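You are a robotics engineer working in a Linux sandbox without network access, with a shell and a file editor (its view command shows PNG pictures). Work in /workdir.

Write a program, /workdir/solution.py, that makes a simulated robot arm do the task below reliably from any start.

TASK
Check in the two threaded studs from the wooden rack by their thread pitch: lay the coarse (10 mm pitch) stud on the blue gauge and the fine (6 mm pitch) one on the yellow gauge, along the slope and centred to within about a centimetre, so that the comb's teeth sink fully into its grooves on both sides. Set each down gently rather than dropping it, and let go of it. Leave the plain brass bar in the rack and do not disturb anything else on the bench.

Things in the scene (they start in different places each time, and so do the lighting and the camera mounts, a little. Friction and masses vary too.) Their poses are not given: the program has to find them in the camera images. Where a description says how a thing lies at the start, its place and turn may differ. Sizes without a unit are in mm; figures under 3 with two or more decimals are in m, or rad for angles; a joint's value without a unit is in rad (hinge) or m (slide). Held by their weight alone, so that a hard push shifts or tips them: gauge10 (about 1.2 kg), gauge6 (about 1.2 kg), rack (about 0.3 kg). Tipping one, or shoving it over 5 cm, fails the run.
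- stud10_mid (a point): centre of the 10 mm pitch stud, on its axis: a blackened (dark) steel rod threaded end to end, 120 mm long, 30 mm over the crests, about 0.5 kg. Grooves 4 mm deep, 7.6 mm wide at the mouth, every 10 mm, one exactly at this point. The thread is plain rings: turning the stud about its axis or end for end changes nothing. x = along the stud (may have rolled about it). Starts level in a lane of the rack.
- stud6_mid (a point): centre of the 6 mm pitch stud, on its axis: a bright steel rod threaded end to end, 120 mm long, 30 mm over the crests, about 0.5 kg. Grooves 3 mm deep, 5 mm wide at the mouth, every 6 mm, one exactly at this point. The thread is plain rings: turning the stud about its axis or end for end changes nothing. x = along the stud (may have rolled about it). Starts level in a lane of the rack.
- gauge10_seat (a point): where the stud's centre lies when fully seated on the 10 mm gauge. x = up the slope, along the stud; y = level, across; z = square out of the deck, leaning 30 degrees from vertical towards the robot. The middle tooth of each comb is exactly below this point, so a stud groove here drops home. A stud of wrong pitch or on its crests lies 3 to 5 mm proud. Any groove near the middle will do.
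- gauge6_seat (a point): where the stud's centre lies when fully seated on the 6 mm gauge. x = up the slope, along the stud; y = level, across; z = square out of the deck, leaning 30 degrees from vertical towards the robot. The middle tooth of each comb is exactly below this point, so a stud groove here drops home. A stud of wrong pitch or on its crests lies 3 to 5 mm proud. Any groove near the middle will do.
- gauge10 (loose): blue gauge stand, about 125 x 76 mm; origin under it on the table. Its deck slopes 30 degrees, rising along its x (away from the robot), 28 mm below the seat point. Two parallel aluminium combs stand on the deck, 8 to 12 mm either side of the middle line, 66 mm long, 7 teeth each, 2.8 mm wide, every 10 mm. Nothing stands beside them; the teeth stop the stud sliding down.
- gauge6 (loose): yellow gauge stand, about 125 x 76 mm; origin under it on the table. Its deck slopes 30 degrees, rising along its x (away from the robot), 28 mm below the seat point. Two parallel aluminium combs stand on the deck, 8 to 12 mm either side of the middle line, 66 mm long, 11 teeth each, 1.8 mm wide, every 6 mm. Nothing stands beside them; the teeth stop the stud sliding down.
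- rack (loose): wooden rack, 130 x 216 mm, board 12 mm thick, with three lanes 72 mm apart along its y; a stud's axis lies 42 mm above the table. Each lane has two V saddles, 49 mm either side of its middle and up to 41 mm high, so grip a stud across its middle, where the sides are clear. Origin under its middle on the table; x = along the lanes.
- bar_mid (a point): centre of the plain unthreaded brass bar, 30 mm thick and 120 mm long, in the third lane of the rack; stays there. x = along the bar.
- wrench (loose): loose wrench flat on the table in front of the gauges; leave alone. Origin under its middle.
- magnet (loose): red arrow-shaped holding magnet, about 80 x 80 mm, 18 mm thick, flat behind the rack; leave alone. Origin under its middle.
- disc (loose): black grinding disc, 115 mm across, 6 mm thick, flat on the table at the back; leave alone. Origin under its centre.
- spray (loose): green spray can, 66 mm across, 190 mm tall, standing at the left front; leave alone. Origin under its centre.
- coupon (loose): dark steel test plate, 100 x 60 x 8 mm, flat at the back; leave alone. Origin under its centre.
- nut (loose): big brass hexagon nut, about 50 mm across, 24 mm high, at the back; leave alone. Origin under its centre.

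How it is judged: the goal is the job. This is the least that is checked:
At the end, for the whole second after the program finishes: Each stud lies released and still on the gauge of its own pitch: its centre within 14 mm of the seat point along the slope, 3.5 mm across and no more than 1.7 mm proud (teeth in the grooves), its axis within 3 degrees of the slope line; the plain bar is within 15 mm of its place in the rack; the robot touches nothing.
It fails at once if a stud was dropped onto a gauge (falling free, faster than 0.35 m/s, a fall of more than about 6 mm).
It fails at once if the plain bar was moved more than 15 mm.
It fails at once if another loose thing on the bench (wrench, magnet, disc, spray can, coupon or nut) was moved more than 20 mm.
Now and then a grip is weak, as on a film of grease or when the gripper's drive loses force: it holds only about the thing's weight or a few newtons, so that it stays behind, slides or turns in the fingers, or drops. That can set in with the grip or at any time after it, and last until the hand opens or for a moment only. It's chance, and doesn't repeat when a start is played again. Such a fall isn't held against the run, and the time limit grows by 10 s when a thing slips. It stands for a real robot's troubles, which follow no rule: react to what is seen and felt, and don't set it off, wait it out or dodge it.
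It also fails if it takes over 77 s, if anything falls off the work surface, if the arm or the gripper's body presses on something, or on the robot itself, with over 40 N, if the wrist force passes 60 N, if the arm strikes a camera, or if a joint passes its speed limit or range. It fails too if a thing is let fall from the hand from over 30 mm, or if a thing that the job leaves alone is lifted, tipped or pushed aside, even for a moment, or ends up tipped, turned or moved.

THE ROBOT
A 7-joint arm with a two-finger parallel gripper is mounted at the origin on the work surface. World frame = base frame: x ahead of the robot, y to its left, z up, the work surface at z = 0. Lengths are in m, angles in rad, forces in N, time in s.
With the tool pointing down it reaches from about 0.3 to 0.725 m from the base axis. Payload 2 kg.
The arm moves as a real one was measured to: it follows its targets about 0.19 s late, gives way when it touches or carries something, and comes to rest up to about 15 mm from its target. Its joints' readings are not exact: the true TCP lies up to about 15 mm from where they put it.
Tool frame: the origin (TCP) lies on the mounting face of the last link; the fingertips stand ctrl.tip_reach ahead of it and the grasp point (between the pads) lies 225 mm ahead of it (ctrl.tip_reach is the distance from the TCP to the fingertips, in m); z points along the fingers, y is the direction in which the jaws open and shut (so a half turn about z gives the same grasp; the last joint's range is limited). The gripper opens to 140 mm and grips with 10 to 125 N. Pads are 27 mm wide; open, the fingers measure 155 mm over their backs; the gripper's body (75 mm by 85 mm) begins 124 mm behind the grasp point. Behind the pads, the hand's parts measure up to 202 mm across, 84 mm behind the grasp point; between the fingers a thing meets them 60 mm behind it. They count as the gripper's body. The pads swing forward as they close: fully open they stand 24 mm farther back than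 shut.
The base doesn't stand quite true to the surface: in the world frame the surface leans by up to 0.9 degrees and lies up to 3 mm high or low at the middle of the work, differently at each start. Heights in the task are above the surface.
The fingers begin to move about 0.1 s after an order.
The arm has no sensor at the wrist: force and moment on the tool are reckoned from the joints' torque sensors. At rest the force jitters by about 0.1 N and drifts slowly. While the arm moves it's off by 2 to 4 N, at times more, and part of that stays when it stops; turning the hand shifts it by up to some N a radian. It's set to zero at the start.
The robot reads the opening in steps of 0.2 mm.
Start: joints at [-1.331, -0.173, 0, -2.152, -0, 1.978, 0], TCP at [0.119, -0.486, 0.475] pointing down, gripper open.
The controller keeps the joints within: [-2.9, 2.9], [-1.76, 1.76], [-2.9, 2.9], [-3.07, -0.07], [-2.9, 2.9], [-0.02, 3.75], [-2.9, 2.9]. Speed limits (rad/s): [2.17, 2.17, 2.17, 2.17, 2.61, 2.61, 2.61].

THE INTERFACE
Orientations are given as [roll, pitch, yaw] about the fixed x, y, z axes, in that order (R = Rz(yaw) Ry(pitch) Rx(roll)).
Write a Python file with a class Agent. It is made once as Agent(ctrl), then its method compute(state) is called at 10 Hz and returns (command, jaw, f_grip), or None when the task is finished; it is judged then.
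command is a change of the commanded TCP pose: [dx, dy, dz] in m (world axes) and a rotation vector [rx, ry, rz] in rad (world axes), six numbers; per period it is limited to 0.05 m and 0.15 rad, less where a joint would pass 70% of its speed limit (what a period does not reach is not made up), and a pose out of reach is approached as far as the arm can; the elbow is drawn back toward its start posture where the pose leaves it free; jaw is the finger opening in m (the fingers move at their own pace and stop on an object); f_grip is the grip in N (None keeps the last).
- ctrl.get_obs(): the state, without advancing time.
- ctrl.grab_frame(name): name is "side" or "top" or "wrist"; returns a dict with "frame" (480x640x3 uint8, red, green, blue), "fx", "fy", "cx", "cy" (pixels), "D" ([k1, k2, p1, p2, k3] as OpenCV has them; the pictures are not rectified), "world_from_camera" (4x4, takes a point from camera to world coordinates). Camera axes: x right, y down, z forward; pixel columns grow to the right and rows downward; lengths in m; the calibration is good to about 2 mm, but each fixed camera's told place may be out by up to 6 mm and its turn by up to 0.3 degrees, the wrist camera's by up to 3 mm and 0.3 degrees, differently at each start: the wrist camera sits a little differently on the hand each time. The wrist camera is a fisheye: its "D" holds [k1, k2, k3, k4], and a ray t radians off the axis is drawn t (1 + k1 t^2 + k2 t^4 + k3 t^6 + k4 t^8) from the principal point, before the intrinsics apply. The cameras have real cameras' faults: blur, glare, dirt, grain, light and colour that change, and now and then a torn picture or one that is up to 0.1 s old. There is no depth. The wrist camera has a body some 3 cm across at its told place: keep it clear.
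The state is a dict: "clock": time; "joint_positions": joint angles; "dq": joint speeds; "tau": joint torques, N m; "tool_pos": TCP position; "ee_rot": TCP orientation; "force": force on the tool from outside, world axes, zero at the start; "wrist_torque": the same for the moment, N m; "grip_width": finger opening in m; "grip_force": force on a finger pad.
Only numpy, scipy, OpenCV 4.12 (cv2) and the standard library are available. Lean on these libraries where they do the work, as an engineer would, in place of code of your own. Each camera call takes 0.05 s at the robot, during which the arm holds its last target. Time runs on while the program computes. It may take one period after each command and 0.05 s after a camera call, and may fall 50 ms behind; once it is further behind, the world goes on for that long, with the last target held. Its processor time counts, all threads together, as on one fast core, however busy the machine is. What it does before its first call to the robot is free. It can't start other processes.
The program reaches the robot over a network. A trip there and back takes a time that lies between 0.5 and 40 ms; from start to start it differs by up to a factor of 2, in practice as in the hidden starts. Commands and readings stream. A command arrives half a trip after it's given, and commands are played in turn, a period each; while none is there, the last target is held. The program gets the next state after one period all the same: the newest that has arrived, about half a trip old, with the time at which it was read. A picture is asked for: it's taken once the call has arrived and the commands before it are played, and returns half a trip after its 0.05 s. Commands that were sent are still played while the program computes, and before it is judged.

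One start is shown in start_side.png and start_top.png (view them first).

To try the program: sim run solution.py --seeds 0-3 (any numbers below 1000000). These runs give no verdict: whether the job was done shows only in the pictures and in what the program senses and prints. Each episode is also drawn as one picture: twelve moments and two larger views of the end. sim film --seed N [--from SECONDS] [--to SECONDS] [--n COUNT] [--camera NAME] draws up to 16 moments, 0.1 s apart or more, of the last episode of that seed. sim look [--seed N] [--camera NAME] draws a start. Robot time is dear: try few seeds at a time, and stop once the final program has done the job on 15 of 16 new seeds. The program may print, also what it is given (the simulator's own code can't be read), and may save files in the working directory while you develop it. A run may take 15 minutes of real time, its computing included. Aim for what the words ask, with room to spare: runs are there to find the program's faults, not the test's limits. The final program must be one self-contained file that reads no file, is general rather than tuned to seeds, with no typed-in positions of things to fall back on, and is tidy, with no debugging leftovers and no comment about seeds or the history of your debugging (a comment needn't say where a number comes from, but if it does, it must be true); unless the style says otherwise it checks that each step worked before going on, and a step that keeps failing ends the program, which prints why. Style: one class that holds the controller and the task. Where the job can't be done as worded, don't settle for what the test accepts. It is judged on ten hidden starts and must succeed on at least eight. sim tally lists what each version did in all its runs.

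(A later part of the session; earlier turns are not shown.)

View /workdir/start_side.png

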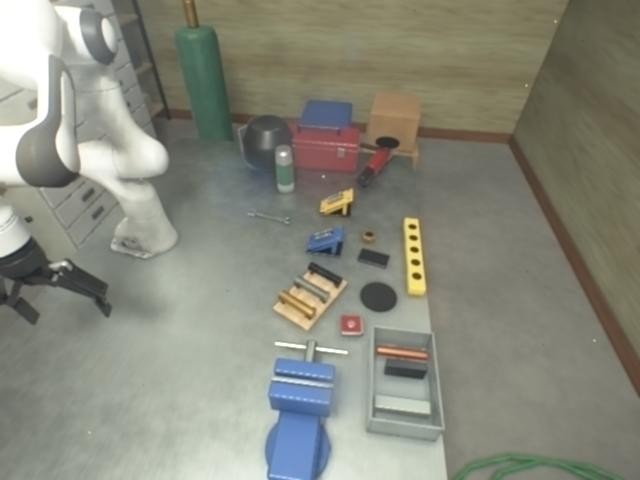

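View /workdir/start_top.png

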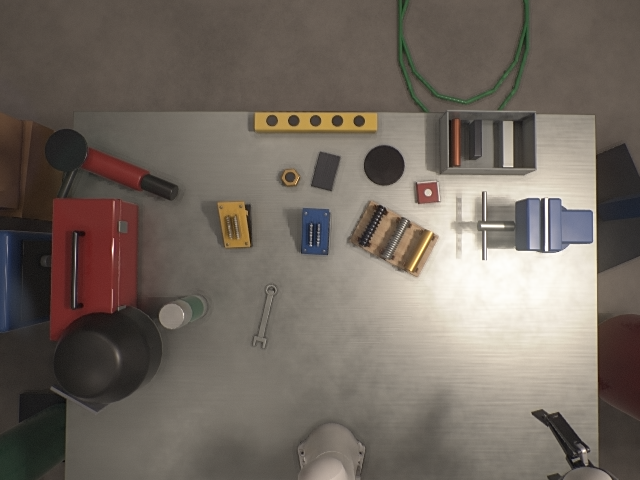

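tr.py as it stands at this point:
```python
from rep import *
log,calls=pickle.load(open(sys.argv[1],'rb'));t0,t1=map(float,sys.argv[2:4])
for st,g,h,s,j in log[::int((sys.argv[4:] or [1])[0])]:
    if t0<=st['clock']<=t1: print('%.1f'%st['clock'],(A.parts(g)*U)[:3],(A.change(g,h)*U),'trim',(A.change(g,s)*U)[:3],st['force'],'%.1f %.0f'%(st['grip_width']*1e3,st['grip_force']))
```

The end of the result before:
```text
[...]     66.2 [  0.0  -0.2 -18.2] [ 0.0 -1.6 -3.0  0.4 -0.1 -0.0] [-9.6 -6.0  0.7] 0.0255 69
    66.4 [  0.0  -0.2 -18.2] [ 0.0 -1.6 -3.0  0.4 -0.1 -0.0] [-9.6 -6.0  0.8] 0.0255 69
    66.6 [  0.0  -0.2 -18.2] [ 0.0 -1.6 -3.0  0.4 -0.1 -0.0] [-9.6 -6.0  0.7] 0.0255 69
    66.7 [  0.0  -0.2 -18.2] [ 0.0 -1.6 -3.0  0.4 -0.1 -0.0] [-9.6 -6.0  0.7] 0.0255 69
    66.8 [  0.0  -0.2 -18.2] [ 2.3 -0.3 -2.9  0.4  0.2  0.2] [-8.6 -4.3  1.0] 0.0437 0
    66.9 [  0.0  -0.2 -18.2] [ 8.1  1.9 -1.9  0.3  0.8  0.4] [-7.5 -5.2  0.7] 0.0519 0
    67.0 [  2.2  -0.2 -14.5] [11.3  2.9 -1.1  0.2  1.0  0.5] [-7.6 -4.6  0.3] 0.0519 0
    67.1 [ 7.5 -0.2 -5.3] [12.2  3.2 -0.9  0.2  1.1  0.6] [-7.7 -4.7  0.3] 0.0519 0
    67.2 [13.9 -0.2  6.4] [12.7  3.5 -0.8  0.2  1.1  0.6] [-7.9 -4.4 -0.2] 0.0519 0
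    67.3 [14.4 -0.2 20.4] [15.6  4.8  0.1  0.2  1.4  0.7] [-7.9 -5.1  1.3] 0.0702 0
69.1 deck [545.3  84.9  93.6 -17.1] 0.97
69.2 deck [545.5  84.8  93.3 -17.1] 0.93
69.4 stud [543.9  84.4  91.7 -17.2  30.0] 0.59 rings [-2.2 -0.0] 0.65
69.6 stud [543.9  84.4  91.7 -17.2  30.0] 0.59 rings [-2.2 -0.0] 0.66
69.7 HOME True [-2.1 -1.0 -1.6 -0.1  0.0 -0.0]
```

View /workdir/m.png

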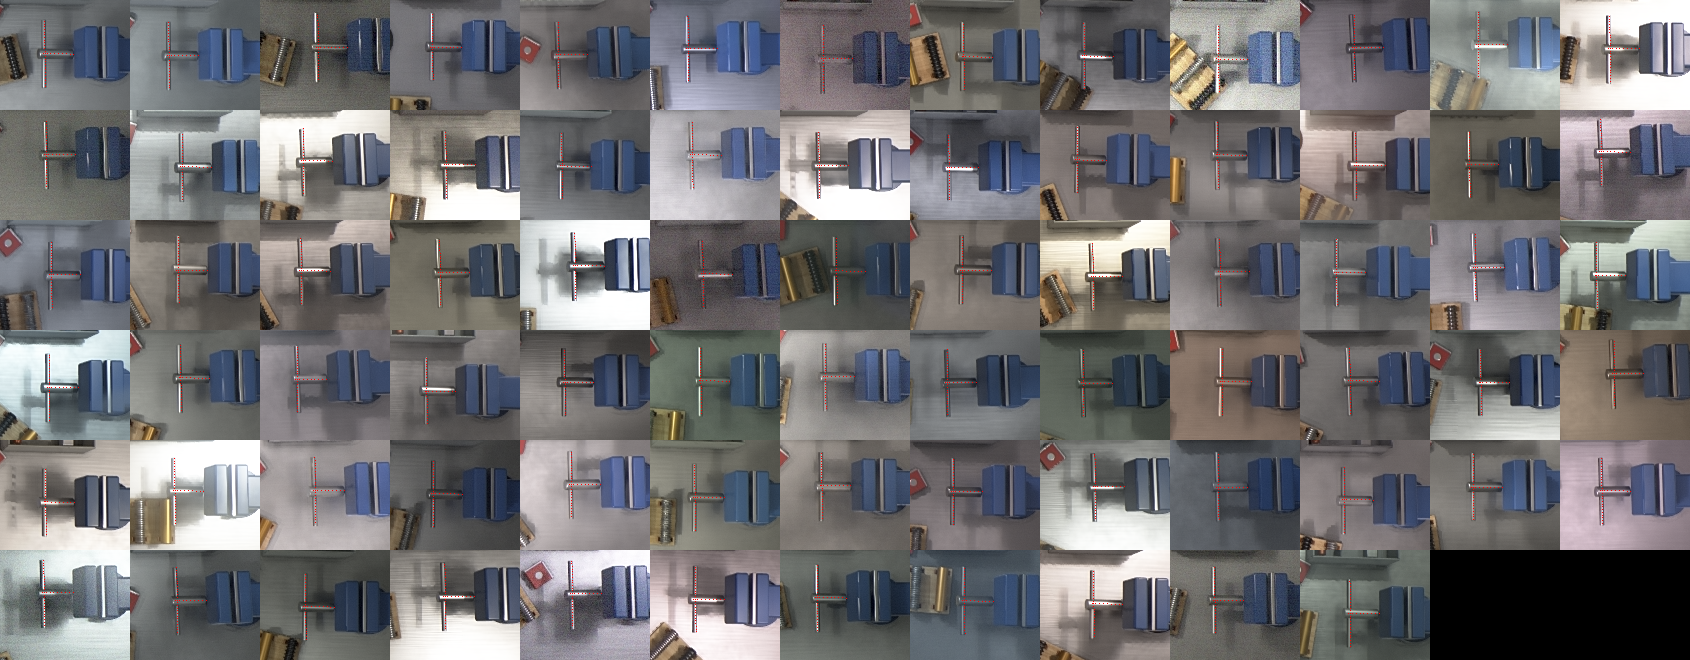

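```bash
cd /workdir; python3 tr.py d/r_c_* 11.4 14.4 3;python3 tr.py d/r_c_* 14.4 16.1; echo; python3 tr.py d/r_c_* 22.8 24.4; echo; python3 tr.py d/r_c_* 31.2 33.4; echo; python3 tr.py d/r_c_* 53.6 58.6 2
```

```text
11.4 [ 556.6 -205.6  146.0] [-5.5 -0.6  1.8  0.0  0.1 -0.1] trim [-2.9 -0.8  3.8] [-11.7  -6.8   0.5] 100.0 0
11.8 [ 585.3 -197.5  133.2] [-33.0  -7.1  14.5  -0.0  -0.1   0.3] trim [-2.9 -0.8  3.8] [-11.2  -7.8   0.9] 56.8 0
12.1 [ 603.7 -192.4  125.1] [-33.2  -3.2  15.7  -0.3  -0.6   0.5] trim [-2.9 -0.8  3.8] [-11.5  -6.7   1.0] 51.9 0
12.3 [ 603.7 -192.4  125.1] [-10.1   0.8   1.1  -0.7  -0.9   0.4] trim [-2.9 -0.8  3.8] [-11.4  -5.0   2.2] 51.9 0
12.7 [ 603.4 -192.5  123.7] [-4.8 -0.3  2.7 -0.8 -1.2  0.4] trim [ 1.4 -0.7  3.5] [-10.6  -5.5   0.9] 51.9 0
12.9 [ 599.4 -193.5  107.2] [ 2.7 -0.4 19.0 -0.8 -0.9  0.4] trim [3.2 0.1 3.0] [-10.0  -6.8   2.0] 51.9 0
13.2 [ 593.2 -195.1   81.5] [ 5.5  1.6 28.1 -0.6  0.5  0.3] trim [3.7 0.6 2.8] [-10.7  -6.9   1.1] 51.9 0
13.6 [ 587.8 -196.5   59.3] [ 5.7  1.1 27.4 -0.2  1.5  0.0] trim [4.9 0.7 2.6] [-10.1  -5.5   1.9] 51.9 0
13.8 [ 586.1 -196.9   52.3] [ 4.2 -0.7 10.8  0.0  0.8 -0.1] trim [4.2 1.6 2.7] [-10.4  -5.8   3.1] 51.9 0
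14.2 [ 586.1 -196.9   52.3] [ 2.9 -0.7  0.7  0.1  0.3 -0.1] trim [4.2 1.6 2.7] [-10.8  -5.4   2.0] 51.9 0
14.4 [ 586.1 -196.9   52.3] [ 3.4 -0.7  0.3  0.1  0.2 -0.1] trim [2.1 2.0 2.5] [-10.9  -6.2   2.4] 51.9 0
14.6 [ 586.1 -196.9   52.3] [ 3.5 -0.7 -0.1  0.1  0.1 -0.1] trim [1.3 2.2 2.5] [-11.2  -6.4   2.3] 51.9 0
14.7 [ 586.1 -196.9   52.3] [ 3.4 -0.6 -0.8  0.1  0.1 -0.1] trim [0.5 2.3 2.7] [-10.7  -6.6   1.5] 51.9 0
14.8 [ 586.1 -196.9   52.3] [ 3.0 -0.5 -1.5  0.1  0.1 -0.0] trim [-0.1  2.4  3.0] [-10.6  -6.4   1.3] 51.9 0
14.8 [ 586.1 -196.9   52.3] [ 2.4 -0.3 -1.8  0.1  0.1 -0.0] trim [-0.7  2.5  3.4] [-10.2  -6.6   1.4] 51.9 0
14.9 [ 586.1 -196.9   52.3] [ 1.8 -0.1 -1.6  0.1  0.0 -0.0] trim [-0.7  2.5  3.4] [-9.9 -6.5  1.3] 51.9 0
15.1 [ 586.1 -196.9   52.3] [ 1.1  0.1 -1.2  0.1  0.0 -0.0] trim [-0.7  2.5  3.4] [-10.1  -6.8   1.6] 51.9 0
15.2 [ 586.1 -196.9   52.3] [ 0.6  0.3 -0.6  0.1 -0.0 -0.0] trim [-0.7  2.5  3.4] [-10.4  -5.8   4.7] 33.9 4
15.2 [ 586.1 -196.9   52.3] [ 0.8  1.9  0.1  0.3 -0.2 -0.1] trim [-0.7  2.5  3.4] [-9.8 -6.9 -1.5] 25.5 70
15.3 [ 586.1 -196.9   52.3] [ 0.6  2.0 -0.1  0.3 -0.2 -0.1] trim [-0.7  2.5  3.4] [-9.7 -6.6  1.7] 25.5 70
15.4 [ 586.1 -196.9   59.6] [ 0.6  2.0 -7.6  0.3 -0.2 -0.1] trim [-0.7  2.5  3.4] [-9.8 -6.9  0.2] 28.2 21
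15.6 [ 586.1 -196.9   78.3] [  0.6   2.0 -26.3   0.3  -0.2  -0.1] trim [-0.7  2.5  3.4] [-10.4  -7.2   1.3] 28.8 11
15.7 [ 586.1 -196.9  103.2] [  0.8   2.0 -50.7   0.3  -0.2  -0.1] trim [-0.7  2.5  3.4] [-10.5  -6.5  -0.4] 28.8 11
15.8 [ 586.1 -194.7  129.1] [  2.1  -0.2 -72.8   0.2  -0.4  -0.2] trim [-0.7  2.5  3.4] [-10.2  -4.2  -1.7] 28.8 11
15.8 [ 586.0 -185.9  151.0] [  2.7  -9.2 -82.6   0.1  -0.2  -0.3] trim [-0.7  2.5  3.4] [-12.0  -5.9  -1.7] 28.8 5
15.9 [ 586.0 -185.9  151.0] [  3.9  -9.8 -59.1  -0.1  -0.6  -0.5] trim [-0.7  2.5  3.4] [-10.6  -7.2  -0.3] 2.4 0
16.1 [ 586.0 -185.9  151.0] [  5.0  -9.6 -30.2  -0.2  -1.1  -0.7] trim [-0.7  2.5  3.4] [-11.0  -6.9   1.0] 0.0 0

22.8 [ 586.7 -197.8   52.4] [ 2.0  0.9  1.5  0.1  0.1 -0.2] trim [ 2.2 -3.4  3.0] [-9.6 -6.1  1.3] 51.9 0
22.9 [ 586.7 -197.8   52.4] [ 2.1  0.9  1.5  0.1  0.1 -0.2] trim [ 1.8 -3.6  2.7] [-9.8 -6.0  1.5] 51.9 0
23.0 [ 586.7 -197.8   52.4] [ 2.3  0.8  1.5  0.1  0.0 -0.2] trim [ 1.3 -3.8  2.3] [-9.9 -6.3  1.8] 51.9 0
23.1 [ 586.7 -197.8   52.4] [ 2.3  0.7  1.2  0.1  0.0 -0.2] trim [ 0.8 -3.9  2.1] [-9.9 -6.8  1.8] 51.9 0
23.2 [ 586.7 -197.8   52.4] [ 2.1  0.5  0.7  0.1 -0.0 -0.2] trim [ 0.8 -3.9  2.1] [-10.3  -6.0   1.7] 51.9 0
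23.3 [ 586.7 -197.8   52.4] [ 1.8  0.3  0.0  0.1 -0.0 -0.2] trim [ 0.8 -3.9  2.1] [-10.2  -5.8   1.5] 51.9 0
23.4 [ 586.7 -197.8   52.4] [ 1.5  0.3 -0.5  0.1 -0.0 -0.2] trim [ 0.8 -3.9  2.1] [-10.0  -2.3   6.0] 33.9 5
23.5 [ 586.7 -197.8   52.4] [ 1.9  1.8 -0.2  0.1 -0.1 -0.1] trim [ 0.8 -3.9  2.1] [-9.6 -4.9  5.5] 25.5 70
23.6 [ 586.7 -197.8   52.4] [ 1.8  1.8 -0.2  0.1 -0.1 -0.1] trim [ 0.8 -3.9  2.1] [-10.3  -5.2   2.5] 25.5 70
23.7 [ 586.7 -197.8   59.7] [ 1.8  1.8 -7.5  0.1 -0.1 -0.1] trim [ 0.8 -3.9  2.1] [-10.4  -5.4   3.1] 25.5 70
23.8 [ 586.7 -197.8   78.4] [  1.8   1.8 -26.2   0.1  -0.1  -0.1] trim [ 0.8 -3.9  2.1] [-10.3  -5.4   3.0] 25.5 70
23.9 [ 586.7 -197.8  103.2] [  1.9   1.8 -50.9   0.1  -0.1  -0.1] trim [ 0.8 -3.9  2.1] [-10.5  -5.5  -1.0] 25.5 70
24.0 [ 586.7 -195.5  129.1] [  2.7  -0.6 -75.0   0.1  -0.2  -0.1] trim [ 0.8 -3.9  2.1] [-11.3  -5.0  -3.9] 25.5 68
24.1 [ 586.5 -186.7  151.0] [  3.7  -9.6 -87.7  -0.1   0.1  -0.2] trim [ 0.8 -3.9  2.1] [-10.7  -4.4  -4.4] 24.7 69
24.2 [ 586.5 -186.7  151.0] [  4.8 -10.0 -60.8  -0.3  -0.1  -0.4] trim [ 0.8 -3.9  2.1] [-11.8  -5.6   1.2] 3.7 0
24.3 [ 586.5 -186.7  151.0] [  8.4  -9.9 -25.4  -0.6  -1.2  -0.5] trim [ 0.8 -3.9  2.1] [-9.7 -8.0  2.7] 0.0 0

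31.2 [ 587.7 -198.4   53.2] [ 2.8 -0.8  0.3 -0.1  0.2 -0.0] trim [ 2.3 -4.5  3.3] [-9.6 -6.7  2.1] 51.9 0
31.3 [ 587.7 -198.4   53.2] [ 3.0 -0.8  0.3 -0.1  0.2 -0.0] trim [ 1.7 -4.3  3.3] [-9.4 -6.6  1.9] 51.9 0
31.4 [ 587.7 -198.4   53.2] [ 3.2 -0.9  0.2 -0.1  0.2 -0.0] trim [ 1.0 -4.1  3.2] [-9.5 -6.6  1.8] 51.9 0
31.5 [ 587.7 -198.4   53.2] [ 3.3 -1.0 -0.1 -0.1  0.1 -0.0] trim [ 0.3 -3.9  3.2] [-9.7 -6.3  1.9] 51.9 0
31.6 [ 587.7 -198.4   53.2] [ 3.1 -1.1 -0.7 -0.1  0.1 -0.0] trim [-0.4 -3.7  3.4] [-10.2  -6.6   2.4] 51.9 0
31.7 [ 587.7 -198.4   53.2] [ 2.8 -1.1 -1.4 -0.1  0.1 -0.0] trim [-1.0 -3.4  3.7] [-9.8 -6.5  2.2] 51.9 0
31.8 [ 587.7 -198.4   53.2] [ 2.3 -1.1 -1.9 -0.1  0.1 -0.0] trim [-1.5 -3.2  4.1] [-9.7 -6.3  2.2] 51.9 0
31.9 [ 587.7 -198.4   53.2] [ 1.7 -0.9 -1.9 -0.1  0.1 -0.0] trim [-1.9 -3.0  4.5] [-9.0 -6.5  2.0] 51.9 0
32.0 [ 587.7 -198.4   53.2] [ 1.1 -0.8 -1.5 -0.1  0.1 -0.0] trim [-1.9 -3.0  4.5] [-8.9 -6.2  2.2] 51.9 0
32.1 [ 587.7 -198.4   53.2] [ 0.6 -0.6 -0.9 -0.1  0.0 -0.0] trim [-1.9 -3.0  4.5] [-8.9 -6.7  1.7] 51.9 0
32.2 [ 587.7 -198.4   53.2] [ 0.2 -0.5 -0.3 -0.1  0.0 -0.0] trim [-1.9 -3.0  4.5] [-9.3 -4.7  5.4] 33.9 4
32.3 [ 587.7 -198.4   53.2] [ 0.3  1.2  0.4 -0.1 -0.1  0.1] trim [-1.9 -3.0  4.5] [-9.8 -7.0  0.2] 25.3 69
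32.4 [ 587.7 -198.4   53.2] [ 0.3  1.0  0.2 -0.1 -0.1  0.1] trim [-1.9 -3.0  4.5] [-9.5 -5.3  1.6] 25.3 70
32.5 [ 587.7 -198.4   60.6] [ 0.3  1.0 -7.1 -0.1 -0.1  0.1] trim [-1.9 -3.0  4.5] [-9.6 -5.4  1.6] 25.3 70
32.6 [ 587.7 -198.4   79.3] [  0.3   1.0 -25.8  -0.1  -0.1   0.1] trim [-1.9 -3.0  4.5] [-9.6 -5.4  1.5] 25.3 70
32.7 [ 587.7 -198.4  104.1] [  0.4   1.0 -50.4  -0.1  -0.1   0.1] trim [-1.9 -3.0  4.5] [-9.8 -5.5 -2.1] 25.3 69
32.8 [ 587.6 -196.1  129.8] [  1.1  -1.6 -74.6  -0.2  -0.1   0.1] trim [-1.9 -3.0  4.5] [-11.7  -5.8  -5.4] 25.3 69
32.9 [ 587.4 -187.2  151.5] [  2.9 -11.4 -88.1  -0.4  -0.1  -0.0] trim [-1.9 -3.0  4.5] [-11.1  -6.9  -7.4] 25.3 69
33.0 [ 587.1 -172.2  163.8] [  3.5 -26.7 -81.7  -0.7   0.5  -0.2] trim [-1.9 -3.0  4.5] [-10.8  -5.7  -7.5] 25.3 69
33.1 [ 586.8 -151.8  165.0] [  4.8 -45.7 -56.6  -1.1   1.1  -0.3] trim [-1.9 -3.0  4.5] [-10.3  -6.6  -6.0] 25.3 69
33.2 [ 586.3 -126.7  165.0] [  6.4 -65.5 -30.2  -1.6   1.7   0.0] trim [-1.9 -3.0  4.5] [-10.5  -8.1  -4.5] 25.3 69
33.3 [585.7 -97.4 165.0] [  9.2 -83.7 -10.8  -2.2   2.2   0.3] trim [-1.9 -3.0  4.5] [-8.9 -8.0 -2.7] 25.3 69

53.8 [ 597.7 -331.2  143.4] [-9.3 -3.0  3.6 -0.1 -0.0 -0.0] trim [ 4.5 -5.3 -1.6] [-11.1  -6.2   1.2] 100.0 0
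54.0 [ 619.4 -327.2  133.9] [-29.7  -4.8  11.8  -0.0  -0.0   0.1] trim [ 4.5 -5.3 -1.6] [-11.5  -6.8   1.3] 56.8 0
54.2 [ 636.2 -324.2  126.5] [-32.3  -3.8  13.2  -0.2  -0.5   0.4] trim [ 4.5 -5.3 -1.6] [-11.8  -6.8   1.2] 51.9 0
54.4 [ 638.1 -323.8  125.6] [-11.0  -2.3   2.9  -0.7  -1.2   0.7] trim [ 4.5 -5.3 -1.6] [-8.6 -4.7  2.2] 51.9 0
54.6 [ 638.1 -323.8  125.6] [ 0.7 -3.0 -5.5 -1.0 -1.1  0.8] trim [ 4.5 -5.3 -1.6] [-10.5  -6.6   0.7] 51.9 0
54.8 [ 638.1 -323.8  125.6] [ 3.4 -3.9 -5.4 -1.1 -1.1  0.7] trim [ 3.2 -3.6  0.9] [-11.2  -5.7   0.4] 51.9 0
55.0 [ 638.1 -323.8  125.6] [ 2.0 -4.0 -1.5 -1.1 -0.8  0.5] trim [ 2.1 -1.9  2.1] [-11.0  -6.1  -1.0] 51.9 0
55.2 [ 637.8 -324.1  124.3] [ 0.5 -3.1  2.9 -0.9 -0.3  0.2] trim [ 1.9 -0.2  1.8] [-9.9 -5.8 -0.9] 51.9 0
55.4 [ 635.9 -326.2  115.0] [ 1.7 -0.5 12.3 -0.7  0.0  0.0] trim [2.1 1.2 1.4] [-9.4 -5.2 -0.3] 51.9 0
55.6 [ 632.7 -329.6  100.0] [ 3.5  2.9 22.6 -0.5  0.3 -0.1] trim [2.5 2.2 1.1] [-9.7 -6.3  1.7] 51.9 0
55.8 [ 629.2 -333.5   82.8] [ 2.8  5.6 29.2 -0.0  1.1 -0.4] trim [3.6 2.7 0.8] [-10.2  -5.7   1.3] 51.9 0
56.0 [ 625.9 -337.0   67.0] [ 3.5  5.6 28.6  0.2  1.2 -0.4] trim [4.8 3.0 0.5] [-9.0 -6.2  1.7] 51.9 0
56.2 [ 623.7 -339.4   56.4] [ 4.0  4.0 20.8  0.3  0.8 -0.2] trim [5.1 3.3 0.4] [-10.8  -6.2   0.0] 51.9 0
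56.4 [ 623.2 -339.9   53.9] [ 2.3  2.1  9.0  0.3  0.4 -0.0] trim [5.0 3.3 0.4] [-9.6 -6.0  1.5] 51.9 0
56.6 [ 623.2 -339.9   53.9] [1.2 1.3 1.5 0.4 0.1 0.1] trim [5.0 3.3 0.4] [-10.3  -5.9   2.3] 51.9 0
56.8 [ 623.2 -339.9   53.9] [ 1.5  1.5  0.1  0.3 -0.0  0.1] trim [4.6 3.0 0.3] [-11.0  -5.7   2.7] 51.9 0
57.0 [ 623.2 -339.9   53.9] [ 1.8  1.6  0.1  0.3 -0.1  0.1] trim [4.6 3.0 0.3] [-11.0  -5.9   2.8] 51.9 0
57.2 [ 623.2 -339.9   53.9] [ 2.2  2.5  0.4  0.4 -0.2  0.1] trim [4.6 3.0 0.3] [-10.1  -5.9   2.3] 25.5 69
57.4 [ 623.2 -339.9   61.3] [ 2.2  2.6 -7.0  0.4 -0.2  0.1] trim [4.6 3.0 0.3] [-10.7  -6.4   1.9] 25.5 69
57.6 [ 623.2 -339.9  104.7] [  2.3   2.5 -50.3   0.4  -0.2   0.1] trim [4.6 3.0 0.3] [-10.6  -6.8  -0.1] 25.5 69
57.8 [ 621.1 -328.8  151.8] [  6.7  -9.7 -89.7   0.0   0.2   0.7] trim [4.6 3.0 0.3] [-10.8  -5.5  -8.8] 25.5 69
58.0 [ 614.9 -294.4  165.0] [ 16.2 -42.9 -60.4  -0.8   1.8   2.2] trim [4.6 3.0 0.3] [-9.8 -6.5 -5.7] 25.5 69
58.2 [ 605.6 -242.9  165.0] [ 28.6 -77.6 -15.3  -1.4   3.2   4.4] trim [4.6 3.0 0.3] [-8.7 -9.4 -2.9] 25.5 69
58.4 [ 594.2 -180.3  165.0] [ 32.7 -96.6  -7.2  -1.4   5.9   5.6] trim [4.6 3.0 0.3] [-9.9 -7.3 -4.1] 25.5 69
```

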